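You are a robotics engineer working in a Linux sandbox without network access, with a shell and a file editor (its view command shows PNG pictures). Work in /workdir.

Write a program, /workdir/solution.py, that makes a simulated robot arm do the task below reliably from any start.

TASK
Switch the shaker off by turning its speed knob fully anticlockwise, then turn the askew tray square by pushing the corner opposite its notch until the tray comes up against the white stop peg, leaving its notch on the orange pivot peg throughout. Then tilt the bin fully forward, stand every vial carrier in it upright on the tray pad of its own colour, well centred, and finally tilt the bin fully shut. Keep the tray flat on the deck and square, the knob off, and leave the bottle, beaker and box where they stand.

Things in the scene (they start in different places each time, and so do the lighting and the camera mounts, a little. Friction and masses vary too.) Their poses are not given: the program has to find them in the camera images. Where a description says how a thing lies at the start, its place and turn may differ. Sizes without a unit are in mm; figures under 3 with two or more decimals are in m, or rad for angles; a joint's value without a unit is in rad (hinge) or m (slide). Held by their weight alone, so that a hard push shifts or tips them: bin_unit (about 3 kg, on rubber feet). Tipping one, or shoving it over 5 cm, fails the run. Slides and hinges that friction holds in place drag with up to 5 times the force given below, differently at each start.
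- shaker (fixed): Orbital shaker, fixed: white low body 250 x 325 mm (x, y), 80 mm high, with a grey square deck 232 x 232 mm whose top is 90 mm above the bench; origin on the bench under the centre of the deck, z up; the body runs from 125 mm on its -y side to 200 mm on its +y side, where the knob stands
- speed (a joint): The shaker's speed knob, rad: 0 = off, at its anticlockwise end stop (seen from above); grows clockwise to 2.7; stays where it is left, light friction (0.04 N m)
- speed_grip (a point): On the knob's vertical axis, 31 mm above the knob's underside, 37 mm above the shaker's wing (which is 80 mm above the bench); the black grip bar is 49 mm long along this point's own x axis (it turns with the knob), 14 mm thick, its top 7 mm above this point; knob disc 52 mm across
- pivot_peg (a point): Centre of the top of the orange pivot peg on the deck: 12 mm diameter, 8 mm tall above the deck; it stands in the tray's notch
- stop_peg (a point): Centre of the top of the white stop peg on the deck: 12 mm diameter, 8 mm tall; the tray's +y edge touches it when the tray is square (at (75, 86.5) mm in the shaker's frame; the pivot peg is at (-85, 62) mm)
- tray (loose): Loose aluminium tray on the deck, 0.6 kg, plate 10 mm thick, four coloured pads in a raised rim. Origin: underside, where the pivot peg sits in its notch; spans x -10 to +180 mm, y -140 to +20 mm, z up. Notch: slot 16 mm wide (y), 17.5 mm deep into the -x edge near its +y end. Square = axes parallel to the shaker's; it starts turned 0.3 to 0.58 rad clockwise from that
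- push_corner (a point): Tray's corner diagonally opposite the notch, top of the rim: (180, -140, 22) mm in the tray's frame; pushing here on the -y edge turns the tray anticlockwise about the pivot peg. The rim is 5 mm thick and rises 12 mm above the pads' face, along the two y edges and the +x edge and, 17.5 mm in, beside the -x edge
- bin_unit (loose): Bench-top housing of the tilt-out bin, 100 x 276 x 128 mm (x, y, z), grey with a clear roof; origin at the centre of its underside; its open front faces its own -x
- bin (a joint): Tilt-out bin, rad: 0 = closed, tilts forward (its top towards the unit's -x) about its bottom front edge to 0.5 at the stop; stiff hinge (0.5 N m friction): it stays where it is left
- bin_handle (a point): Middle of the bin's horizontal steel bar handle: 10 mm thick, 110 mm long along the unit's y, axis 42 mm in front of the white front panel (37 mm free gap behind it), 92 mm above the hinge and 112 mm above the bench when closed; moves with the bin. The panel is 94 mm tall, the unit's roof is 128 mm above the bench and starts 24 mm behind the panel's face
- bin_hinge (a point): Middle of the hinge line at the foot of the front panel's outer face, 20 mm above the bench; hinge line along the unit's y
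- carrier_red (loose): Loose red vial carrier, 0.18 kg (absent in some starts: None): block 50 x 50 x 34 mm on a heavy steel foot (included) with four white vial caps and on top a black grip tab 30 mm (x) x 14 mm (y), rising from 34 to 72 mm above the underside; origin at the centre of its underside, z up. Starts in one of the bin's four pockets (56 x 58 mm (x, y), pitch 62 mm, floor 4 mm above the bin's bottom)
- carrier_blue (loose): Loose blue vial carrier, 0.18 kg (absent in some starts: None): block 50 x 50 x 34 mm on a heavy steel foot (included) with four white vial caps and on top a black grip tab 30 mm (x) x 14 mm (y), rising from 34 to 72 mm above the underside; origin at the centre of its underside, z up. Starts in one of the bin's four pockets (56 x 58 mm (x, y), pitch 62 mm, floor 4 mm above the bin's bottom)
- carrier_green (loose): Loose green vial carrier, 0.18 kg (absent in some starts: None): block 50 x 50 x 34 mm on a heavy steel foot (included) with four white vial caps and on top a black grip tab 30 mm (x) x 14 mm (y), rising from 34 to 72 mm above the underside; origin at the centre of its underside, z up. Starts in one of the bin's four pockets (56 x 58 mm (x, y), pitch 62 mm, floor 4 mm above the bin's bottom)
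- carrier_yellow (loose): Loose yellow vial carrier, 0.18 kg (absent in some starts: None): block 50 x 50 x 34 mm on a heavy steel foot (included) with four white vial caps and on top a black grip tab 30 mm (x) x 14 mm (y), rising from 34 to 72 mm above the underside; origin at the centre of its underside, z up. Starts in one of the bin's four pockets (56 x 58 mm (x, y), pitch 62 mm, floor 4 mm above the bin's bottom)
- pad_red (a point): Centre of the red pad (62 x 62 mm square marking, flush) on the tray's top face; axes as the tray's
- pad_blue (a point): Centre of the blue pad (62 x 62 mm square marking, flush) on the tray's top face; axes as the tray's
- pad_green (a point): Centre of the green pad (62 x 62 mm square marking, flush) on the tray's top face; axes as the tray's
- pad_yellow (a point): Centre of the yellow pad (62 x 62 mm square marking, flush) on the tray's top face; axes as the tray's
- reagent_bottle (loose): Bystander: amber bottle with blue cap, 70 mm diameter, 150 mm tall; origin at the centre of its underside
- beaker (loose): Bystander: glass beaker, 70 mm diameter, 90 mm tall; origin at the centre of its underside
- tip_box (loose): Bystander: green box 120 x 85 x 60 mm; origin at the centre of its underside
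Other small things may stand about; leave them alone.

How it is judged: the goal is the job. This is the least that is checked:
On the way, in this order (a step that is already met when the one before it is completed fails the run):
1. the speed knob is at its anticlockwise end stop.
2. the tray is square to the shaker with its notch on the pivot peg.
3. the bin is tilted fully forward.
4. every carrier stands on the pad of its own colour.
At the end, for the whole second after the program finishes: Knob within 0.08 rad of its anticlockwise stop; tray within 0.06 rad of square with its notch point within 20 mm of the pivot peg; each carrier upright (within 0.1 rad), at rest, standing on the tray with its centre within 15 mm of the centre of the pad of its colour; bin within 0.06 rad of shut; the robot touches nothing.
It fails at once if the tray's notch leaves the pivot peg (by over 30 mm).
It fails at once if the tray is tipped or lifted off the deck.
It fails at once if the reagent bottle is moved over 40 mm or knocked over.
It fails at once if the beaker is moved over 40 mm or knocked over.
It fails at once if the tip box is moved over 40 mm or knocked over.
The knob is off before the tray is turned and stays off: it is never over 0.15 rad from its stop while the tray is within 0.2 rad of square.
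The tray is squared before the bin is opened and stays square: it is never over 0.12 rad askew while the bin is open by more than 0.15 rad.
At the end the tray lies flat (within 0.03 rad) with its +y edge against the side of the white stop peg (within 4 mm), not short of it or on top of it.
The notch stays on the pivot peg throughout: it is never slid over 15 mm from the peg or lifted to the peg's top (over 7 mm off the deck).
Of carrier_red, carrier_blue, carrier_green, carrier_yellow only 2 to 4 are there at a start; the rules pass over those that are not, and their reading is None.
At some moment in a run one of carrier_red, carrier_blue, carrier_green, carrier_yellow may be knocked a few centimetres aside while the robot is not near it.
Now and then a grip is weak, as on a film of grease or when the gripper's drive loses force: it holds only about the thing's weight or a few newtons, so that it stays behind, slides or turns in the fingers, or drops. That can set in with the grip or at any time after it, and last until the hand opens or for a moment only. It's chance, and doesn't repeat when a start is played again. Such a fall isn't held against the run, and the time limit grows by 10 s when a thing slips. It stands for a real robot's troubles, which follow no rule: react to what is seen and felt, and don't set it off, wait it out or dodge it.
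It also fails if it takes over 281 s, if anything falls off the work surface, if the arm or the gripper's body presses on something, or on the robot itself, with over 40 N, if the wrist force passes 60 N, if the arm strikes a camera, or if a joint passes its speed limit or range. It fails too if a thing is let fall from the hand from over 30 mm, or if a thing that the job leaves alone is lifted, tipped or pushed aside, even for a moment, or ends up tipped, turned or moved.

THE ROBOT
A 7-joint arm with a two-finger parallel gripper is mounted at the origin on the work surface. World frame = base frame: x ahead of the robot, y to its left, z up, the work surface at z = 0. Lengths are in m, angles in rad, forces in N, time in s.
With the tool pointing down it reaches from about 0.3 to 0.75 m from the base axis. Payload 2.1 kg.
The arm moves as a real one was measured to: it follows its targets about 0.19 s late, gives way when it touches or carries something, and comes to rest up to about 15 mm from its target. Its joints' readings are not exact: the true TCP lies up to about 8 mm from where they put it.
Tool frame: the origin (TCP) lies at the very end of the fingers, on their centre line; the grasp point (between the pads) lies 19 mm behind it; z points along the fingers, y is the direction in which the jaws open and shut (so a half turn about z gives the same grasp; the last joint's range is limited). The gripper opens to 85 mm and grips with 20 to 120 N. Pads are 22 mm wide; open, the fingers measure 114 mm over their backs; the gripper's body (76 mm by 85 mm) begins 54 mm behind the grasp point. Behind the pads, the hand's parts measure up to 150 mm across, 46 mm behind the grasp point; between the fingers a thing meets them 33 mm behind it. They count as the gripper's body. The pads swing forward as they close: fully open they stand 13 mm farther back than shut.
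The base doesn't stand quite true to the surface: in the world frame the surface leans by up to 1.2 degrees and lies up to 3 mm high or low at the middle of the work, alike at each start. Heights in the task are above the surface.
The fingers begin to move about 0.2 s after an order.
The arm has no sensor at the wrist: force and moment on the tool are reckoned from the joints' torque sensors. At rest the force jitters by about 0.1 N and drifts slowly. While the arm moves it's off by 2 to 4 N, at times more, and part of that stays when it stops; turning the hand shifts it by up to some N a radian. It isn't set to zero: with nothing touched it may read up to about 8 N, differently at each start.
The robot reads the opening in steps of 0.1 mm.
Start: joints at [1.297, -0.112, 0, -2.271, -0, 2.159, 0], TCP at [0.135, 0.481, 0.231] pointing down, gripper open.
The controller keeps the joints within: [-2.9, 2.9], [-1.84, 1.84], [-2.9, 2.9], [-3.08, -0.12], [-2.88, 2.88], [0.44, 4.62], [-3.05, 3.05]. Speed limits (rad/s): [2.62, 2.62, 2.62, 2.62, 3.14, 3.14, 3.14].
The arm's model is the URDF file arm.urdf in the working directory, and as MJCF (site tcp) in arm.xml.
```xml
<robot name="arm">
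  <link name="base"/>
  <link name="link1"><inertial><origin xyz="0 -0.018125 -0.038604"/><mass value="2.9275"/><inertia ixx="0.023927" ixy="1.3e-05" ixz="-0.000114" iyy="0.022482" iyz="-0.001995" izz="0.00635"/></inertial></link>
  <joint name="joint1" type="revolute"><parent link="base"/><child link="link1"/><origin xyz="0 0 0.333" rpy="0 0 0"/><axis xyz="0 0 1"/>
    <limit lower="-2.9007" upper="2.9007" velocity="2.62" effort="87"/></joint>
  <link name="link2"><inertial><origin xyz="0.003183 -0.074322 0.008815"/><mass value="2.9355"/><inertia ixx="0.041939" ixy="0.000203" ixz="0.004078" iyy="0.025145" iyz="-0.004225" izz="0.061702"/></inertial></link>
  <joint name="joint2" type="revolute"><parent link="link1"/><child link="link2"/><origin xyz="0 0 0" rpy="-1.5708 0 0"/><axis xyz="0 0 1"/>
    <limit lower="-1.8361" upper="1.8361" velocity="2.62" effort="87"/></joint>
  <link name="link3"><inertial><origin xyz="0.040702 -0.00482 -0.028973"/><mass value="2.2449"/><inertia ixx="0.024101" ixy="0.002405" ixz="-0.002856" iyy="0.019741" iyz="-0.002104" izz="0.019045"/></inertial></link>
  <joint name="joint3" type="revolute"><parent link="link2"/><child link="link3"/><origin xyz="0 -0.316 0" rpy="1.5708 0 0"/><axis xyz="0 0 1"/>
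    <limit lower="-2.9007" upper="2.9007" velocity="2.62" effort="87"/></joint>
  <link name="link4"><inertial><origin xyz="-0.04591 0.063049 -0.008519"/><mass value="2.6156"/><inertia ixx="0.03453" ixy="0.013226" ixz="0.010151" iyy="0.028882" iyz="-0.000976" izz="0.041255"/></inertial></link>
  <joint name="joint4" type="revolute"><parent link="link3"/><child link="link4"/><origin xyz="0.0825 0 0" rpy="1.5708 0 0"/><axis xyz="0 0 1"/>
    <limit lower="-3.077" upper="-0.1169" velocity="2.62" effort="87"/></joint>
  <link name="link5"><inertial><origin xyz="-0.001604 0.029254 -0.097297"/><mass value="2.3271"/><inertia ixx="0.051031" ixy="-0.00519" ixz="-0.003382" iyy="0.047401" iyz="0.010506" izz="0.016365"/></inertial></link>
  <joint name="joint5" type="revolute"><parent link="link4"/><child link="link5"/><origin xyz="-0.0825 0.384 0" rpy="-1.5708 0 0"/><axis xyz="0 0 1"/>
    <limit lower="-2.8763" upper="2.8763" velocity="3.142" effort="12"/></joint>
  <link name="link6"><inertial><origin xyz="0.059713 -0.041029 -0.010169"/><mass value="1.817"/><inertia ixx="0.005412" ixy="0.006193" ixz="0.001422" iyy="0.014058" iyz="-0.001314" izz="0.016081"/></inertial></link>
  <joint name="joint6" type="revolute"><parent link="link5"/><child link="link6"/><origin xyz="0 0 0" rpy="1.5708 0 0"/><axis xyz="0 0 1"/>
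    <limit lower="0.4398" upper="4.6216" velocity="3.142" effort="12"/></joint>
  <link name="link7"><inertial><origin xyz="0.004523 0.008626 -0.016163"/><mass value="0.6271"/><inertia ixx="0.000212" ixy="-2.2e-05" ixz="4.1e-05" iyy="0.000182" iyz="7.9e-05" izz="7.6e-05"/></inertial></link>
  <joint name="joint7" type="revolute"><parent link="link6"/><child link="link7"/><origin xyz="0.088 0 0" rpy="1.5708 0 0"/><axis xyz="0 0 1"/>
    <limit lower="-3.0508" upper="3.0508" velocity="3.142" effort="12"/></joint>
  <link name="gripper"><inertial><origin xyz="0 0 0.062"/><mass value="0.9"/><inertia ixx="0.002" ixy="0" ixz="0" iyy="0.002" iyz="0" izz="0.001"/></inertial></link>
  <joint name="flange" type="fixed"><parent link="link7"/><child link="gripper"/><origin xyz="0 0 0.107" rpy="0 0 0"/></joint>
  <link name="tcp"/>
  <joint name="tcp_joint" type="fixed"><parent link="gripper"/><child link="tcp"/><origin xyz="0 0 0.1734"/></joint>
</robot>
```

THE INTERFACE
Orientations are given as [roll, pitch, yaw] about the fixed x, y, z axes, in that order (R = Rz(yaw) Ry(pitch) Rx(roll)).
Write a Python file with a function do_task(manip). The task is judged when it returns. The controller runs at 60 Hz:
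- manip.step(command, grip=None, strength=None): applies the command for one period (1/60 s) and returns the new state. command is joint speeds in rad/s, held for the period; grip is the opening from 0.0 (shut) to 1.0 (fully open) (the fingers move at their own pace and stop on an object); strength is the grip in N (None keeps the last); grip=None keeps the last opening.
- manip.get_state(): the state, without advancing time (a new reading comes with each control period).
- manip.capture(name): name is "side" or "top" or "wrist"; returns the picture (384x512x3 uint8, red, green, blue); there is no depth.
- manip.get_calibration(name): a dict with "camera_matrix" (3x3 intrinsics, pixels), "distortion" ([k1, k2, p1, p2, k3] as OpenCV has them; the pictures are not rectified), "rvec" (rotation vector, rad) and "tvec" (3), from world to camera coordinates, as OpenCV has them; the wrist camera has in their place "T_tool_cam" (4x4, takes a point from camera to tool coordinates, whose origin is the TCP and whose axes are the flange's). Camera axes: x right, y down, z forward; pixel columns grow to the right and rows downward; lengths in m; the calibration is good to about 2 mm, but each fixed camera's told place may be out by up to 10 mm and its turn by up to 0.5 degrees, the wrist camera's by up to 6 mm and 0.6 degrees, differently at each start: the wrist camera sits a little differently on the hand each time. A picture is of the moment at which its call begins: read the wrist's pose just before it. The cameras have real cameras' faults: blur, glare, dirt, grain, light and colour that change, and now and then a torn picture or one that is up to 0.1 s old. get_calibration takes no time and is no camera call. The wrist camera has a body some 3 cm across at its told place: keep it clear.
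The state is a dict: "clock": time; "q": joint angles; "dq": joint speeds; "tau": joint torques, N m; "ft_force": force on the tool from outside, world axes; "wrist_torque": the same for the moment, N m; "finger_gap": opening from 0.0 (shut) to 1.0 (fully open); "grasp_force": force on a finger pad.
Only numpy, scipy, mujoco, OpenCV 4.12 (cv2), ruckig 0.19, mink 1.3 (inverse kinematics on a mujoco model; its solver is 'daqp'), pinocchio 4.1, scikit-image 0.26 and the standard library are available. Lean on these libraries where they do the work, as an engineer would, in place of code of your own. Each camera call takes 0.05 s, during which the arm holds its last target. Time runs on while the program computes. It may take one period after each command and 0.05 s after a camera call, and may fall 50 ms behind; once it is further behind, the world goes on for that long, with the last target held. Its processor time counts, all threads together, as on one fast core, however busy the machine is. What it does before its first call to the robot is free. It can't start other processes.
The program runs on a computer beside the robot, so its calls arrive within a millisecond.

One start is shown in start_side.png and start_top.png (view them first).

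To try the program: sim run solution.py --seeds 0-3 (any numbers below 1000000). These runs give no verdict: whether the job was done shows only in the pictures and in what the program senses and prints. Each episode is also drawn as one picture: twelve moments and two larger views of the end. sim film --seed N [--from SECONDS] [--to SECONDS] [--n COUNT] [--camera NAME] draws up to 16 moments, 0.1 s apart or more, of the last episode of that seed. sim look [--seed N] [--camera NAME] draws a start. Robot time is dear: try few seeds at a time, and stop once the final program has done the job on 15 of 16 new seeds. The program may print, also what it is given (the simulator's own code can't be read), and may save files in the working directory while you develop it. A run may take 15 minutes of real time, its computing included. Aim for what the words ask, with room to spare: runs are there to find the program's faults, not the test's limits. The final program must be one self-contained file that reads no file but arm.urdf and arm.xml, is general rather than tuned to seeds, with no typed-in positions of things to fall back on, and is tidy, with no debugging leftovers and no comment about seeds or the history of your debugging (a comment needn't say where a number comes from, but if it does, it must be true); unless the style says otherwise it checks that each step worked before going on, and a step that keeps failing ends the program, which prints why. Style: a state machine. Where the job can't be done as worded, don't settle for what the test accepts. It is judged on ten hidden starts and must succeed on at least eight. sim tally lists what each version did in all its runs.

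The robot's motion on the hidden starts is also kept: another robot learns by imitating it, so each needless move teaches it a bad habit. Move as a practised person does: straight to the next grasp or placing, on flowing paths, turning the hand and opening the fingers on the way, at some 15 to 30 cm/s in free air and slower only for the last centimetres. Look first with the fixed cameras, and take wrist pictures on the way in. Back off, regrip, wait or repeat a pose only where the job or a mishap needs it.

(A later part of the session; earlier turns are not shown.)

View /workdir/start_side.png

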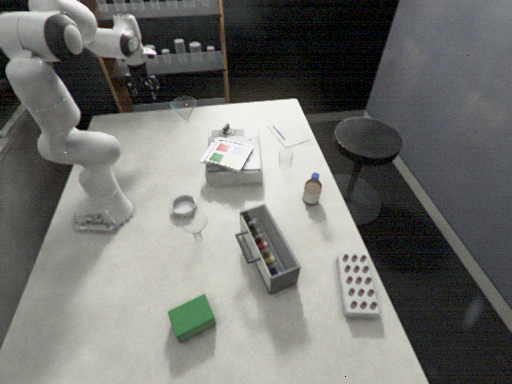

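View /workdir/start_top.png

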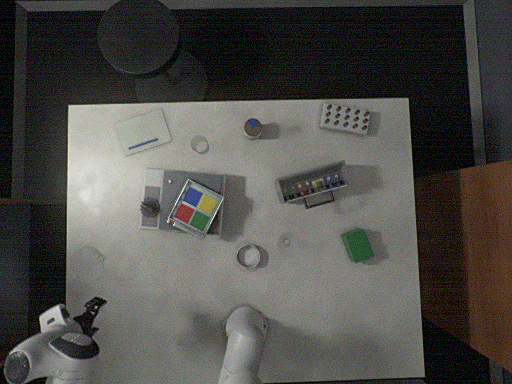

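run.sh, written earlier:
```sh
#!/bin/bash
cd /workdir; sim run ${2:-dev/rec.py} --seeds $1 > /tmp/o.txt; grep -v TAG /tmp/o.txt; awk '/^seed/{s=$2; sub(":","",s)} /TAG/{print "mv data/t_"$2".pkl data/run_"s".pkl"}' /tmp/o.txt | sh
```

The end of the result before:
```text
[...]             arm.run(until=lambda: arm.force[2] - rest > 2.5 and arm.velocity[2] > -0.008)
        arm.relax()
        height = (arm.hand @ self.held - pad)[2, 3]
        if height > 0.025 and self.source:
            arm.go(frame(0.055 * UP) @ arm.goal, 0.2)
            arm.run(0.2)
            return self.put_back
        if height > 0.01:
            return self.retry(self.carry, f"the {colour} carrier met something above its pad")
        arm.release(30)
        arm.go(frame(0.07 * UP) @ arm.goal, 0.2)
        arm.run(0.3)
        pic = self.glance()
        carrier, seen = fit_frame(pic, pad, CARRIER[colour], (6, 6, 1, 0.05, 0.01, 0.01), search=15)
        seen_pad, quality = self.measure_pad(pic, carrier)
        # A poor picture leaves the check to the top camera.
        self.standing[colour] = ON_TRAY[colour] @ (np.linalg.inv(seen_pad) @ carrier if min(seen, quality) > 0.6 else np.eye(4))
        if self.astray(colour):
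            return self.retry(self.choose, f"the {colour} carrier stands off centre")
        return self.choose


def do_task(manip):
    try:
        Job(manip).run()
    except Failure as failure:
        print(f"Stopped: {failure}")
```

```bash
cd /workdir && cat > /tmp/e.py <<'E'
import sys; sys.path.insert(0,'/workdir/dev')
from ed import *
between('''    """A state machine: each''','''    def run(self):
        state''','''    """A state machine: each state is a method that does one step, checks it and returns the next.

    survey > reach_knob > turn_knob > check_knob > push_tray > check_tray > open_bin > choose
    choose > pick_from_bin > carry > set_down > choose, once for each carrier
    choose > shut_bin > check_shut > choose > end
    Mishaps lead through slipped, find, stand_up, pick_stray or put_back, and back to choose.
    """

    def __init__(self, manip):
        self.top, self.wrist = Camera(manip, "top"), Camera(manip, "wrist")
        self.arm = Arm(manip)
        self.tries = Counter()
        self.shaker = self.tray = self.hinge = None         # frames, as the arm and its camera find them
        self.tray_from_top = self.stop_from_top = None      # frames, as the top camera finds them
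        self.speed = KNOB_RANGE / 2     # until the pointer is seen, the hand makes for the middle of its range
        self.bin_angle, self.bin_touched = 0.0, False
        self.pockets = np.zeros((len(POCKETS), len(PAD)))   # the hues seen in each pocket
        self.standing = {}      # the carriers that are out of the bin: colour -> frame, relative to the tray
        self.lost = {}          # the carriers that have to be looked for: colour -> where last seen
        self.unclear = set()    # the colours that the top camera has failed to make out
        self.handled = set()    # the colours that have been in the fingers
        self.colour = None      # the carrier being worked on,
        self.held = None        # its frame in the hand,
        self.source = None      # the pocket number and frame it was taken from, if from the bin,
        self.toppled = None     # and its frame if it lies on its side

''')
rep('from collections import deque','from collections import Counter, deque')
rep('self.tries[why] = self.tries.get(why, 0) + 1','self.tries[why] += 1')
rep('self.tries.get(why, 0) % 3','self.tries[why] % 3')
rep('''        self.speed = 1.35
''','')
rep('''KNOB_OFF = ''','''KNOB_RANGE = 2.7
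KNOB_OFF = ''')
rep('np.arange(-0.2, 2.9, 0.06)','np.arange(-0.2, KNOB_RANGE + 0.2, 0.06)')
rep('''        """Whether another carrier stands in the way on this colour's pad."""
''','''        """Whether another carrier stands, or may stand, in the way on this colour's pad."""
''')
rep('''                return True
        return False

    def watch_tray''','''                return True
        return bool(self.lost)

    def watch_tray''')
rep('''            if quality > 0.66:
                seen[colour] = found
            else:
''','''            if quality > (0.45 if distance(found, expected) < 0.005 else 0.66):
                seen[colour] = found
            elif colour in self.unclear:
                seen[colour] = expected
            else:
                self.unclear.add(colour)
''')
rep('''def wrap(''','''def distance(A, B):
    return np.linalg.norm((A - B)[:3, 3])


def wrap(''')
rep('np.linalg.norm((result[0] - other[0])[:3, 3])','distance(result[0], other[0])')
rep('np.linalg.norm((ON_TRAY[colour] - self.standing[colour])[:3, 3])','distance(ON_TRAY[colour], self.standing[colour])')
rep('np.linalg.norm((pocket - carrier)[:3, 3])','distance(pocket, carrier)')
between('''    def to_do''','''        if self.tray_shifted():''','''    def strays(self):
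        """The carriers that stand off their pads' centres, those with a free pad first."""
        return [colour for colour in sorted(self.standing, key=self.blocked) if self.astray(colour)]

    def choose(self):
        if self.lost:
            self.colour = next(iter(self.lost))
            return self.find
        if self.strays():
            self.colour = self.strays()[0]
            return self.retry(self.pick_stray, f"the {self.colour} carrier is not centred on its pad", limit=5)
        if self.in_bin():
            self.colour = next(iter(self.in_bin()))
            return self.pick_from_bin
''')
rep('''        if self.to_do() or self.tray_shifted():
            return self.choose
''','''        if self.lost or self.strays() or self.in_bin() or self.tray_shifted():
            return self.choose
        if len(self.standing) < 2:
            return self.retry(self.shut_bin, "fewer than two carriers have been found")
''')
rep('''        self.arm.run()
        return None
''','''        return self.finish

    def finish(self):
        self.arm.run()
        offsets = ", ".join(f"{colour} {1000 * distance(ON_TRAY[colour], carrier):.0f} mm"
                            for colour, carrier in self.standing.items())
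        print(f"Done; off centre: {offsets}")
        return None
''')
between('''        # A poor picture leaves''','''def do_task''','''        # A poor picture leaves the check to the top camera.
        offset = np.linalg.inv(seen_pad) @ carrier if min(seen, quality) > 0.6 else np.eye(4)
        self.standing[colour] = ON_TRAY[colour] @ offset
        return self.choose


''')
rep('''    def measure_shaker(self, pic):
        tray = np.linalg.inv(self.shaker) @ self.tray
        def frames(p):
            shaker = nudged(self.shaker @ KNOB, p) @ np.linalg.inv(KNOB)
            return shaker, shaker @ tray @ frame((p[6], p[7], 0), p[8])
        def model(p):
            shaker, tray = frames(p)
            return np.vstack([moved(shaker, SHAKER), moved(tray, PADS)])
''','''    def measure_shaker(self, pic):
        """(the knob's frame, quality, the tray's frame, the knob's setting or None)"""
        on_deck = np.linalg.inv(self.shaker) @ self.tray

        def frames(p):
            shaker = nudged(self.shaker @ KNOB, p) @ np.linalg.inv(KNOB)
            return shaker, shaker @ on_deck @ frame((p[6], p[7], 0), p[8])

        def model(p):
            shaker, tray = frames(p)
            return np.vstack([moved(shaker, SHAKER), moved(tray, PADS)])

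''')
rep('''KNOB_OFF - speed), POINTER)
''','''KNOB_OFF - speed), POINTER)

''')
rep('''    def descend(self, hand):
''','''    def descend(self, hand):
        """Go straight to `hand`; False if something is in the way."""
''')
rep('''    def survey(self):
''','''    def survey(self):
        """Find from the fingertips how the wrist camera sits, and the things with the top camera."""
''')
rep('''    def turn_knob(self):
''','''    def turn_knob(self):
        """Turn briskly to near the stop, then slowly until the wrist feels it."""
''')
rep('''    def set_down(self):
''','''    def set_down(self):
        """Lower the carrier until the tray takes its weight, let go, and look how it stands."""
''')
rep('''    def pick_stray(self):
''','''    def pick_stray(self):
        """Pick up a carrier that has been knocked aside or has fallen."""
''')
rep('''        def measure(pic):
            post, quality''','''        def measure(pic):
            """(the carrier's frame, quality, whether the bin is fully forward)"""
            post, quality''')
rep('''            if not seen and colour in self.in_bin() or colour in self.handled:''','''            if colour in self.handled or (not seen and colour in self.in_bin()):''')
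rep('''        best = tries[(match(pic, tries, normal[near], outline[near, 6:9], 2.5) * np.tile(nearness, len(zooms))).argmax()]
        uv[near] = best
''','''        scores = match(pic, tries, normal[near], outline[near, 6:9], 2.5) * np.tile(nearness, len(zooms))
        uv[near] = tries[scores.argmax()]
''')
rep('''DARK, 16), mirrored(rod(''','''DARK, 16),
                 mirrored(rod(''')
save()
E
python /tmp/e.py; awk 'length>120{print FILENAME": "FNR}' solution.py; python -m pyflakes solution.py 2>&1 | head; sed -n '/^class Stroke/,/^# -* pictures/p' solution.py; sed -n '/^def fit(/,/^# -* the job/p' solution.py
```

```text
class Stroke:
    """One jerk-limited movement along path(0..1). Strokes that overlap in time add up and so blend."""

    def __init__(self, path, length, speed, start):
        limits = ruckig.InputParameter(1)
        limits.current_position, limits.target_position = [0.0], [length]
        limits.max_velocity, limits.max_acceleration, limits.max_jerk = [speed], [0.7], [3.5]
        self.profile = ruckig.Trajectory(1)
        ruckig.Ruckig(1).calculate(limits, self.profile)
        self.path, self.length, self.start = path, length, start
        self.end = start + self.profile.duration
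        self.origin = path(0.0)

    def offset(self, t):
        done = self.profile.at_time(np.clip(t - self.start, 0, self.profile.duration))[0][0]
        return self.path(done / self.length) - self.origin


class Coast:
    """A stroke that starts at a given velocity and slows evenly to rest."""

    DURATION = 0.35

    def __init__(self, velocity, start):
        self.velocity, self.start, self.end = velocity, start, start + self.DURATION

    def offset(self, t):
        elapsed = np.clip(t - self.start, 0, self.DURATION)
        return self.velocity * elapsed * (1 - elapsed / (2 * self.DURATION))


class Arm:
    """Plans the hand's motion, and leads the arm's soft, late servo so that it keeps to the plan."""

    # The servo as a spring and damper in the joints plus one at the tool, from logged motion.
    JOINT_STIFFNESS = np.diag([40.0, 30, 50, 25, 35, 25, 10])
    JOINT_DAMPING = np.diag([4.0, 6, 5, 5, 3, 2, 1])
    TOOL_STIFFNESS = np.repeat([350.0, 16.0], 3)
    TOOL_DAMPING = np.repeat([35.0, 2.2], 3)
    FRICTION = np.array([0.47, 0.75, 0.42, 0.47, 0.75, 0.68, 0.28])
    DELAY = 0.085
    YAW_CENTRE = 0.6    # hand yaws are taken within half a turn of this, which suits the last joint

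    def __init__(self, manip):
        self.manip = manip
        self.model = mujoco.MjModel.from_xml_path("arm.xml")
        self.data = mujoco.MjData(self.model)
        self.ik = mink.Configuration(self.model)
        self.reach = mink.FrameTask("tcp", "site", 4.0, 1.0)
        self.unrolled = mink.PostureTask(self.model, [0, 0, 0.01, 0, 0.01, 0, 0])
        self.unrolled.set_target(np.zeros(7))
        self.model.jnt_range[3, 1] = -0.65      # the elbow stays bent, clear of its singularity
        self.limits = [mink.ConfigurationLimit(self.model, gain=0.1, min_distance_from_limits=0.1)]
        self.J = np.zeros((6, 7))
        self.read(manip.get_state())
        self.now, self.clock = 0.0, self.state["clock"]     # the plan's time, and the robot's
        self.target = self.state["q"].copy()
        self.wanted = self.target.copy()
        self.ik.update(self.target)
        self.base, self.strokes = to_pose(self.hand, self.YAW_CENTRE), []
        self.history = deque([(self.now, self.target.copy())], 12)
        self.rate, self.accel, self.trim = np.zeros((3, 7))
        self.force, self.torque = self.state["ft_force"].copy(), self.state["wrist_torque"].copy()
        self.lag = np.zeros(3)
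        self.yielding = False       # in contact: do not fight position errors
        self.push = np.zeros(3)     # force to exert on top of following the plan
        self.carrying = False
        self.opening, self.strength = 85.0, 40.0

    def read(self, state):
        self.state = state
        self.data.qpos[:] = state["q"]
        mujoco.mj_forward(self.model, self.data)
        mujoco.mj_jacSite(self.model, self.data, self.J[:3], self.J[3:], 0)
        tool = np.eye(4)
        tool[:3, :3], tool[:3, 3] = self.data.site_xmat[0].reshape(3, 3), self.data.site_xpos[0]
        self.hand = tool @ FLIP
        self.velocity = self.J @ state["dq"]
        self.gap = 85 * state["finger_gap"]

    def planned(self, t=np.inf):
        return self.base + sum(stroke.offset(t) for stroke in self.strokes)

    @property
    def goal(self):
        return to_hand(self.planned())

    @property
    def time_left(self):
        return max([stroke.end - self.now for stroke in self.strokes], default=-np.inf)

    def go(self, hand, speed=0.28):
        """Add a straight stroke from the present goal to a new one."""
        move = to_pose(hand, self.YAW_CENTRE) - self.planned()
        tip, wrist = np.linalg.norm((hand - self.goal)[:3] @ [[0, 0], [0, 0], [0, 0.28], [1, 1]], axis=0)
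        length = max(tip, wrist, 0.15 * abs(move[3]), 0.3 * np.linalg.norm(move[4:]), 1e-5)
        self.strokes.append(Stroke(lambda s: s * move, length, speed, self.now))

    def follow(self, hand_at, start, stop, radius, speed):
        """Add a stroke along hand_at(angle); `radius` converts the angle to a length."""
        near = self.planned()[3]
        def path(s):
            return to_pose(hand_at(start + s * (stop - start)), near + s * turn)
        turn = 0.0
        for s in np.linspace(0, 1, 5):
            turn = path(s)[3] - near
        self.strokes.append(Stroke(path, abs(stop - start) * radius + 1e-5, speed, self.now))

    def halt(self):
        self.base, self.strokes = self.planned(self.now), []

    def brake(self):
        """Give up the plan, and coast to a stop."""
        before = self.planned(self.now - DT)
        self.halt()
        self.strokes.append(Coast((self.base - before) / DT, self.now))

    def relax(self):
        """Stop, and take the load off whatever the hand presses on."""
        self.halt()
        self.go(self.hand)
        self.push = np.zeros(3)

    def step(self):
        self.read(self.manip.get_state())
        # The plan runs on through a camera call, but waits out any longer gap.
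        dt = np.clip(self.state["clock"] - self.clock, DT, 5 * DT)
        self.now, self.clock = self.now + dt, self.state["clock"]
        for stroke in [s for s in self.strokes if s.end < self.now - 1]:
            self.base = self.base + stroke.offset(np.inf)
            self.strokes.remove(stroke)
        self.reach.set_target(mink.SE3.from_matrix(to_hand(self.planned(self.now)) @ FLIP))
        for _ in range(2):
            velocity = mink.solve_ik(self.ik, [self.reach, self.unrolled], DT, "daqp", 1e-5, limits=self.limits)
            self.ik.integrate_inplace(velocity, DT)
        q = self.ik.q
        rate = (q - self.history[-1][1]) / dt
        self.accel = (self.accel + (rate - self.rate) / dt) / 2
        self.rate = rate
        self.history.append((self.now, q))
        times, past = zip(*self.history)
        due = [np.interp(self.now - self.DELAY, times, joint) for joint in np.transpose(past)]
        error = due - self.state["q"]
        self.lag = self.J[:3] @ error
        if self.yielding:
            error = np.zeros(7)

        K = self.JOINT_STIFFNESS + self.J.T * self.TOOL_STIFFNESS @ self.J
        B = self.JOINT_DAMPING + self.J.T * self.TOOL_DAMPING @ self.J
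        self.trim = np.clip(self.trim + 2.5 * dt * K @ error, -4, 4)
        inertia = np.zeros(7)
        mujoco.mj_mulM(self.model, self.data, inertia, self.accel)
        friction = self.FRICTION * np.tanh((rate + 7 * error) / 0.015)
        torque = inertia + B @ rate + friction + self.trim + self.J[:3].T @ self.push
        wanted = q + 0.4 * error + np.linalg.solve(K, torque)
        # What the target missed while it was held is made up over the next few periods.
        command = (wanted - self.wanted) / dt
        command = np.clip(command + 0.3 * ((wanted - self.target) / DT - command), -2.5, 2.5)
        self.wanted = wanted
        self.target += command * DT
        self.read(self.manip.step(command, self.opening / 85, self.strength))
        self.force += 0.25 * (self.state["ft_force"] - self.force)
        self.torque += 0.25 * (self.state["wrist_torque"] - self.torque)
        if self.carrying and self.gap < 7:
            self.carrying = self.yielding = False
            raise Slip

    def run(self, early=-DELAY, until=None):
        """Carry on until `early` seconds before the plan ends; True if `until` stopped it first."""
        while self.time_left > early:
            self.step()
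            if until and until():
                return True
        return False

    def wait(self, seconds, until=None):
        end = self.now + seconds
        while self.now < end:
            self.step()
            if until and until():
                return True
        return False

    def grasp(self, strength):
        """Close the fingers; returns the gap in mm at which they stop."""
        self.opening, self.strength, self.yielding = 0.0, strength, True
        gaps = deque(maxlen=5)
        def stopped():
            gaps.append(self.gap)
            return len(gaps) == 5 and np.ptp(gaps) < 0.3
        self.wait(0.3)
        self.wait(1.2, stopped)
        self.relax()
        return self.gap

    def release(self, opening):
        held = self.gap
        self.opening, self.carrying = opening, False
        self.wait(1.0, lambda: self.gap > min(held + 6, opening - 2))
        self.yielding = False

    def swing(self, hand_at, angle_now, start, stop, radius, speed, give, load=(0, 0, 0), least_grip=0):
        """Drive something along an arc up to its end stop; returns the angle that was reached.

        The arm acts as a spring. The stop is felt when the hand stalls and falls `give` farther
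        behind the plan than it was while moving. A jam or a failing grip ends the swing as well.
        """
        sign = np.sign(stop - start)
        slow = start + sign * max(sign * (stop - start) - 0.03, 0)
        self.yielding, self.push = True, np.array(load, float)
        rest, lags, slowed = self.force.copy(), [0.0], False
        self.follow(hand_at, start, slow, radius, speed)
        while self.time_left > -0.3:
            if not slowed and self.time_left < 0.22:
                slowed = True
                self.follow(hand_at, slow, stop + sign * 0.15, radius, 0.4 * speed)
            self.step()
            angle = angle_now()
            to_go = sign * (stop - angle)
            tangent = sign * (hand_at(angle + 0.01) - hand_at(angle))[:3, 3]
            tangent /= np.linalg.norm(tangent)
            lag = self.lag @ tangent
            if to_go > 0.05 or self.velocity[:3] @ tangent > 0.08 * speed:
                lags.append(lag)
            elif lag > np.median(lags[-25:]) + give:
                break
            jammed = np.linalg.norm(self.lag) > 0.014 + 2 * give or np.linalg.norm(self.force - rest) > 30
            if to_go < -0.03 or jammed or self.state["grasp_force"] < least_grip:
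                break
        self.relax()
        return angle


# ------------------------------------------------------------------ pictures
def fit(pic, model, spread, search=0, reaches=(6, 3, 2), zooms=(1,)):
    """Fit the outline model(p) to the picture, from p = 0 give or take `spread`.

    `search` is how many pixels the outline may have to be shifted first, at each of the sizes in
    `zooms`. Returns p and the share of the visible outline that found its edge.
    """
    spread = np.array(spread)
    z = np.zeros(len(spread))

    def solve(z, edges, normal, trust, tolerance):
        uv = trace(pic, model(z * spread))[0]
        J = np.stack([((trace(pic, model((z + step) * spread))[0] - uv) * normal).sum(1) / 1e-3
                      for step in 1e-3 * np.eye(len(z))], 1)
        wanted = ((edges - uv) * normal).sum(1) + J @ z
        for _ in range(6):
            weight = trust / (1 + ((wanted - J @ z) / tolerance) ** 2)
            z = np.linalg.solve(J.T @ (weight[:, None] * J) + 2 * np.eye(len(z)), J.T @ (weight * wanted))
        return z, wanted - J @ z

    if search:
        outline = model(z)
        uv, normal = trace(pic, outline)
        near = pic.sees(uv)
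        centre = uv[near].mean(0) if near.any() else 0
        k = np.arange(-search, search + 1, 3, np.float32)
        shifts = np.stack(np.meshgrid(k, k), -1).reshape(-1, 1, 2)
        nearness = 1 - 0.1 * (shifts ** 2).sum((1, 2)) / search ** 2
        near |= ((uv > -search) & (uv < np.add((512, 384), search))).all(1)
        tries = np.vstack([centre + zoom * (uv[near] - centre) + shifts for zoom in zooms])
        scores = match(pic, tries, normal[near], outline[near, 6:9], 2.5) * np.tile(nearness, len(zooms))
        uv[near] = tries[scores.argmax()]
        z, _ = solve(z, uv, normal, pic.sees(uv) * near * 1.0, np.inf)
    for reach in reaches:
        edges, normal, trust, seen = find_edges(pic, model(z * spread), reach)
        z, miss = solve(z, edges, normal, trust, reach / 3)
    return z * spread, (trust * (abs(miss) < 1.2)).sum() / max(seen.sum(), len(seen) / 5)


# ------------------------------------------------------------------ the things, in their own frames (mm)

FINGERS = moved(FLIP, mirrored(
    line((8, 42.5, -14), (-8, 42.5, -14), DARK, 8),
    line((11.5, 42.5, -33), (11.5, 42.5, -17), DARK, 8),
    line((-10.3, 43, -17.3), (-10.3, 48, -17.3), DARK, 6),
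    line((-10.3, 44.2, -49), (-10.3, 44.2, -19), LIGHT, 10),
    line((-10.3, 49.6, -27), (-10.3, 49.6, -49), LIGHT, 8),
    line((-10.3, 49, -51.9), (-10.3, 45, -51.9), LIGHT, 4)))

PIVOT = at(-85, 62, 90)
STOP = at(75, 80.5, 90)         # the side of the stop peg that faces the tray
KNOB = at(-35, 156, 124)        # top of the grip bar
KNOB_RANGE = 2.7
KNOB_OFF = np.pi                # where the pointer stands when off, in the shaker's frame
SHAKER = np.vstack([
    circle(-85, 62, 98, 6, np.array([1, 0, -1]), 10), circle(75, 86.5, 98, 6, LIGHT, 16),
    circle(-35, 156, 86, 36.5, DARK, 30),
    line((-110, 185, 80), (-110, 127, 80), DARK, 6), line((50, 127, 80), (50, 185, 80), DARK, 6),
    line((-80, 186, 80), (-108, 186, 80), DARK, 4), line((48, 186, 80), (10, 186, 80), DARK, 5),
    line((-108, 126, 80), (-75, 126, 80), DARK, 4), line((10, 126, 80), (48, 126, 80), DARK, 5)])
POINTER = np.vstack([rod((5, 0, 0), (23, 0, 0), 1.5, LIGHT, 8), line((4, 1, 0), (4, -1, 0), LIGHT, 2)])

PAD = {"red": (54, -27), "blue": (126, -27), "green": (54, -93), "yellow": (126, -93)}
AT_STOP = at(160, 20)       # where the tray's edge meets the stop peg
ON_TRAY = {c: at(x, y, 10) for c, (x, y) in PAD.items()}
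PADS = np.vstack([rectangle(x - 31, x + 31, y - 31, y + 31, 10, TINT[c], 8) for c, (x, y) in PAD.items()])

# The bin's frame has its origin at the middle of the hinge.
BIN_OPEN = 0.5
BIN_SHUT = 0.04             # the most that counts as shut
HANDLE = at(-42, 0, 92)
POST = at(-18, 55, 92)      # middle of the post that carries the handle's +y end
BAR = np.vstack([rod((-42, -52, 92), (-42, 52, 92), 5, DARK, 16),
                 mirrored(rod((-36, 55, 92), (-4, 55, 92), 5, DARK, 7))])
BIN = np.vstack([BAR, mirrored(line((5, 0, 94), (5, 126, 94), LIGHT, 12))])
PANEL_FACE = mirrored(line((0, 130, 90), (0, 130, 10), LIGHT, 8), line((0, 126, 0), (0, 70, 0), LIGHT, 10))
POCKETS = [at(32, y, 4) for y in (93, 31, -31, -93)]
ON_POCKET_RIM = at(10, 0, 35, pitch=-0.25)     # about how a carrier sits that falls and misses its pocket

# The channels in which a carrier's white caps outshine its block.
CAP_LOOK = {"red": (0, 0.5, 0.5), "blue": (0.5, 0.5, 0), "green": (0.5, 0, 0.5), "yellow": (0, 0, 1)}
CARRIER = {c: np.vstack([*[circle(x, y, 36, 7, CAP_LOOK[c], 12) for x in (-16.5, 16.5) for y in (-16.5, 16.5)],
                         rectangle(-15, 15, -7, 7, 72, DARK / 2 - TINT[c] / 2, 3),
                         rectangle(-25, 25, -25, 25, 34, TINT[c], 3)]) for c in PAD}
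# What the wrist camera sees of a carrier in the fingers: two caps, the foot's edge, the tab's far end.
CARRIED = {c: np.vstack([*[circle(-16.5, y, 36, 7, CAP_LOOK[c], 12) for y in (-16.5, 16.5)],
                         line((-25, 20, 0), (-25, -20, 0), -TINT[c], 8),
                         line((15, -4, 72), (15, 4, 72), DARK, 8)]) for c in PAD}
TAB = at(z=49)      # where the fingertips take a carrier
DRAW = 112          # how far a carrier is drawn out of its pocket to clear the panel

# The hand leans this much less than the open bin: leaning fully would straighten the wrist
# into its singularity.
SLANT = 0.3


def tilted(hinge, angle):
    return hinge @ frame(pitch=-angle)


def stop_gap(tray, stop):
    """How far the tray's +y edge is short of the frame `stop`."""
    return (np.linalg.inv(tray @ AT_STOP) @ stop)[1, 3]


def hide_hand(pic, hand, gap):
    for side in (-1, 1):
        inner = side * (gap / 2 - 2)
        pic.hide(hand, (-12, inner, 13 * (gap / 85) ** 2), (12, inner + side * 16, 50))
        pic.hide(hand, (-20, inner, 42), (20, side * 72, 70))
    pic.hide(hand, (-30, -45, 60), (30, 45, 70))


def hide_carrier(pic, carrier):
    pic.hide(carrier, (-26, -26, 0), (26, 26, 36))
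    pic.hide(carrier, (-16, -8, 34), (16, 8, 72))


def hues(rgb):
    """How red, blue, green and yellow (in the order of PAD) each pixel is, whatever its brightness."""
    r, g, b = np.moveaxis(rgb / (rgb.mean(-1, keepdims=True) + 0.05), -1, 0)
    return np.stack([r - np.maximum(g, b), b - np.maximum(r, g), g - np.maximum(r, b), np.minimum(r, g) - b], -1)


def block_hues(pic, carrier):
    """Hues where a carrier's block would show beside its tab, or None if that is out of view."""
    side = np.sign((np.linalg.inv(carrier) @ pic.pose)[1, 3])
    spots = np.stack(np.meshgrid(np.linspace(-6, 8, 5), side * np.linspace(10, 21, 4), 34), -1).reshape(1, -1, 3)
    uv = pic.project(apply(carrier, spots / 1000))
    seen = pic.sees(uv)
    return np.median(hues(pic.sample(uv))[seen], axis=0) if seen.mean() > 0.4 else None


def fit_frame(pic, T, outline, spread, **options):
    """Fit a rigid outline near frame T; `spread` is in mm for x, y, z and in rad for yaw, pitch, roll."""
    spread = np.array(spread) * [1e-3, 1e-3, 1e-3, 1, 1, 1]
    p, quality = fit(pic, lambda p: moved(nudged(T, p), outline), spread, **options)
    return nudged(T, p), quality


def best_fit(fits):
    """Of several (frame, quality, ...) the one of highest quality."""
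    return max(fits, key=lambda fitted: fitted[1])


def search_carrier(pic, colour, around, reach):
    """Find a carrier standing on the plane of frame `around`, within `reach` mm of its origin.

    Its four white caps on the coloured block give the place, its tab the turn.
    """
    cell, n = 2, reach // 2 + 16
    plan = pic.plan(around @ at(-cell * n, -cell * n, 36), (2 * n + 1, 2 * n + 1), cell / 1000)
    tint = cv2.blur(hues(plan)[..., list(PAD).index(colour)].clip(0, 0.5), (3, 3))

    def ring(radius, yaw):
        """The tint at four points around each place."""
        angles = yaw + np.arange(4) * np.pi / 2
        offsets = np.rint(radius / cell * np.c_[np.sin(angles), np.cos(angles)]).astype(int)
        return np.array([tint[16 + v:v - 16, 16 + u:u - 16] for v, u in offsets])

    found = []
    for yaw in np.arange(-0.75, 0.8, 0.2):
        score = ring(18, yaw).mean(0) - ring(23.3, yaw + np.pi / 4).max(0)
        i, j = cv2.minMaxLoc(score)[3]
        found += [around @ at(cell * (i + 16 - n), cell * (j + 16 - n), 0, yaw + turn) for turn in (0, np.pi / 2)]
    carrier = best_of(pic, lambda T: moved(T, CARRIER[colour]), found, 1.5)
    return carrier @ frame(yaw=wrap(yaw_of(carrier), np.pi) - yaw_of(carrier))


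def search_toppled(pic, colour, around, reach):
    """Find a carrier on its side: a coloured face with the dark tab sticking out. Returns (frame, quality).

    The frame lies on the plane of `around`, under the edge of the foot, with the tab towards -x.
    """
    plan = pic.plan(around @ at(-reach, -reach, 50), (2 * reach, 2 * reach), 0.001)
    coloured = np.uint8(hues(plan)[..., list(PAD).index(colour)] > 0.2)
    found = [(around, 0.0)]
    for blob in cv2.findContours(coloured, cv2.RETR_EXTERNAL, cv2.CHAIN_APPROX_SIMPLE)[0]:
        (x, y), (width, height), angle = cv2.minAreaRect(blob)
        if 18 < min(width, height) < 38 and 42 < max(width, height) < 85:
            for turn in (0, np.pi):
                edge = around @ at(x - reach, y - reach, 0, np.radians(angle + 90 * (width > height)) + turn) @ at(x=23)
                uv = pic.project(apply(edge, [[(-0.056, 0, 0.035), (-0.005, 0, 0.05)]]))
                tab, foot = pic.sample(uv)[0].mean(1) + 0.02
                found.append((edge, (1 - tab / foot) * pic.sees(uv).all()))
    return best_fit(found)


def search_tray(pic):
    """The tray's frame, from the four pads in a picture from above."""
    cell, corner = 0.004, frame((0.2, -0.6, 0.1))
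    plan = pic.plan(corner, (160, 300), cell)
    shade = plan.mean(2) + 0.1
    tints = {c: cv2.blur(np.clip(plan @ TINT[c].astype(np.float32) / shade, 0, 0.3), (13, 13)) for c in PAD}
    best = -1, None
    for yaw in np.arange(-np.pi, np.pi, 0.1):
        score = 0
        for colour, (x, y) in PAD.items():
            shift = np.c_[np.eye(2), -(frame(yaw=yaw) @ at(x, y))[:2, 3] / cell]
            score = score + np.sqrt(cv2.warpAffine(tints[colour], shift, (160, 300)).clip(0))
        _, top, _, (u, v) = cv2.minMaxLoc(score)
        if top > best[0]:
            best = top, corner @ frame((u * cell, v * cell, -0.01), yaw)
    return best[1]


def search_bin(pic):
    """The hinge's frame, from the dark U of the shut bin's handle in a picture from above."""
    cell, corner = 0.003, frame((0.25, -0.6, 0.112))
    plan = np.log(pic.plan(corner, (190, 380), cell).mean(2) + 0.05)
    u, v = np.meshgrid(*[np.arange(-25, 26) * cell * 1000] * 2)
    found = []
    for yaw in np.arange(-1.3, 1.3, 0.08):
        x, y = u * np.cos(yaw) + v * np.sin(yaw), abs(v * np.cos(yaw) - u * np.sin(yaw))
        distance = np.minimum(np.hypot(x, (y - 55).clip(0)), np.hypot(y - 55, (abs(x - 16) - 16).clip(0)))
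        on, beside = np.exp(-(distance / 4) ** 2), np.exp(-((distance - 12) / 4) ** 2) * (x < 30)
        score = cv2.filter2D(plan, -1, beside / beside.sum() - on / on.sum())
        for _ in range(5):
            i, j = cv2.minMaxLoc(score)[3]
            cv2.circle(score, (i, j), 8, 0, -1)
            found.append(corner @ frame((i * cell, j * cell, 0), yaw) @ np.linalg.inv(HANDLE))
    return best_of(pic, lambda hinge: moved(hinge, BIN), found, 1.0)


def fit_flat(pic, T, outline):
    """Fit the place and yaw of a thing of known height in a picture from the top camera."""
    return fit_frame(pic, T, outline, (10, 10, 0, 0.1, 0, 0), reaches=(3, 2, 2))


# ------------------------------------------------------------------ the job
```

```bash
cd /workdir && cat > /tmp/e.py <<'E'
import sys; sys.path.insert(0,'/workdir/dev')
from ed import *
between('''    if search:
        outline = model(z)''','''        k = np.arange(-search''','''    outline = model(z)
    uv, normal = trace(pic, outline)
    if search and pic.sees(uv).any():
        centre = uv[pic.sees(uv)].mean(0)
        near = ((uv > -search) & (uv < np.add((512, 384), search))).all(1)
''')
rep('''        near |= ((uv > -search) & (uv < np.add((512, 384), search))).all(1)
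''','')
rep('''        distance = np.minimum(np.hypot(x''','''        off = np.minimum(np.hypot(x''')
rep('np.exp(-(distance / 4) ** 2), np.exp(-((distance - 12)','np.exp(-(off / 4) ** 2), np.exp(-((off - 12)')
rep('''        near = self.planned()[3]
        def path(s):
            return to_pose(hand_at(start + s * (stop - start)), near + s * turn)
        turn = 0.0
        for s in np.linspace(0, 1, 5):
''','''        near, turn = self.planned()[3], 0.0

        def path(s):
            return to_pose(hand_at(start + s * (stop - start)), near + s * turn)

        for s in np.linspace(0, 1, 5):      # unwrap the yaw along the way
''')
rep('''        gaps = deque(maxlen=5)
        def stopped():
            gaps.append(self.gap)
            return len(gaps) == 5 and np.ptp(gaps) < 0.3
''','''        gaps = deque(maxlen=5)

        def stopped():
            gaps.append(self.gap)
            return len(gaps) == 5 and np.ptp(gaps) < 0.3

''')
rep('''        self.bin_touched = True
        if self.close_in(self.post_hand(start)) and 3 < arm.grasp(120) < 13:
            def bearing():
                x, _, z = (np.linalg.inv(self.hinge) @ arm.hand @ at(z=14))[:3, 3]
                return np.arctan2(-x, z)
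''','''        self.bin_touched = True

        def bearing():
            x, _, z = (np.linalg.inv(self.hinge) @ arm.hand @ at(z=14))[:3, 3]
            return np.arctan2(-x, z)

        if self.close_in(self.post_hand(start)) and 3 < arm.grasp(120) < 13:
''')
rep('''        self.carrying = False
        self.opening''','''        self.carrying = False       # while set, empty fingers raise Slip
        self.opening''')
rep('''    def step(self):
''','''    def step(self):
        """One control period: solve the plan's next pose for the joints, and set the target ahead of it."""
''')
rep('''choose > shut_bin > check_shut > choose > end''','''choose > shut_bin > check_shut > choose > finish''')
save()
E
python /tmp/e.py; sim run solution.py --seeds 100-103
```

```text
seed 100: ran (60.92 s, 0.15 s of it while the program computed)
  peaks (forces smoothed over 0.04 s; joint_speed as a share of its limit): {'wrist_N': 8.53, 'joint_speed': 0.56}
  printed:
    the green carrier cannot be made out in its pocket; trying again
    the yellow carrier slipped from the fingers; trying again
    the green carrier slipped from the fingers; trying again
    the green carrier cannot be made out in its pocket; trying again
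    the green carrier cannot be made out in its pocket; trying again
    Stopped: the green carrier cannot be made out in its pocket
seed 101: ran (58.5 s, 0.15 s of it while the program computed)
  peaks (forces smoothed over 0.04 s; joint_speed as a share of its limit): {'wrist_N': 17.72, 'joint_speed': 0.56}
  printed:
    the green pad is not free; trying again
    the red carrier is not centred on its pad; trying again
    Done; off centre: blue 0 mm, red 0 mm, green 2 mm
seed 102: ran (42.47 s, 0.15 s of it while the program computed)
  peaks (forces smoothed over 0.04 s; joint_speed as a share of its limit): {'wrist_N': 17.64, 'joint_speed': 0.56}
  printed:
    Done; off centre: green 2 mm, yellow 1 mm
seed 103: ran (42.69 s, 0.14 s of it while the program computed)
  peaks (forces smoothed over 0.04 s; joint_speed as a share of its limit): {'wrist_N': 18.31, 'joint_speed': 0.56}
  printed:
    Done; off centre: red 3 mm, blue 0 mm
seed 100 drawn, picture: /workdir/pics/film_68_100.png
seed 101 drawn, picture: /workdir/pics/film_68_101.png
seed 102 drawn, picture: /workdir/pics/film_68_102.png
seed 103 drawn, picture: /workdir/pics/film_68_103.png
4 run
```

```bash
cd /workdir && sim film --seed 100 --from 22 --to 60 --n 16 --camera wrist; dev/run.sh 100
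```

View /workdir/pics/film_68_100.png

```text
picture: /workdir/pics/part_3_100.png
seed 100: ran (64.51 s, 0.33 s of it while the program computed)
  peaks (forces smoothed over 0.04 s; joint_speed as a share of its limit): {'wrist_N': 17.79, 'joint_speed': 0.56}
  printed:
    [37.9] the green carrier cannot be made out in its pocket; trying again
    [63.0] Done; off centre: red 4 mm, blue 2 mm, yellow 1 mm, green 2 mm
seed 100 drawn, picture: /workdir/pics/film_69_100.png
1 run
```

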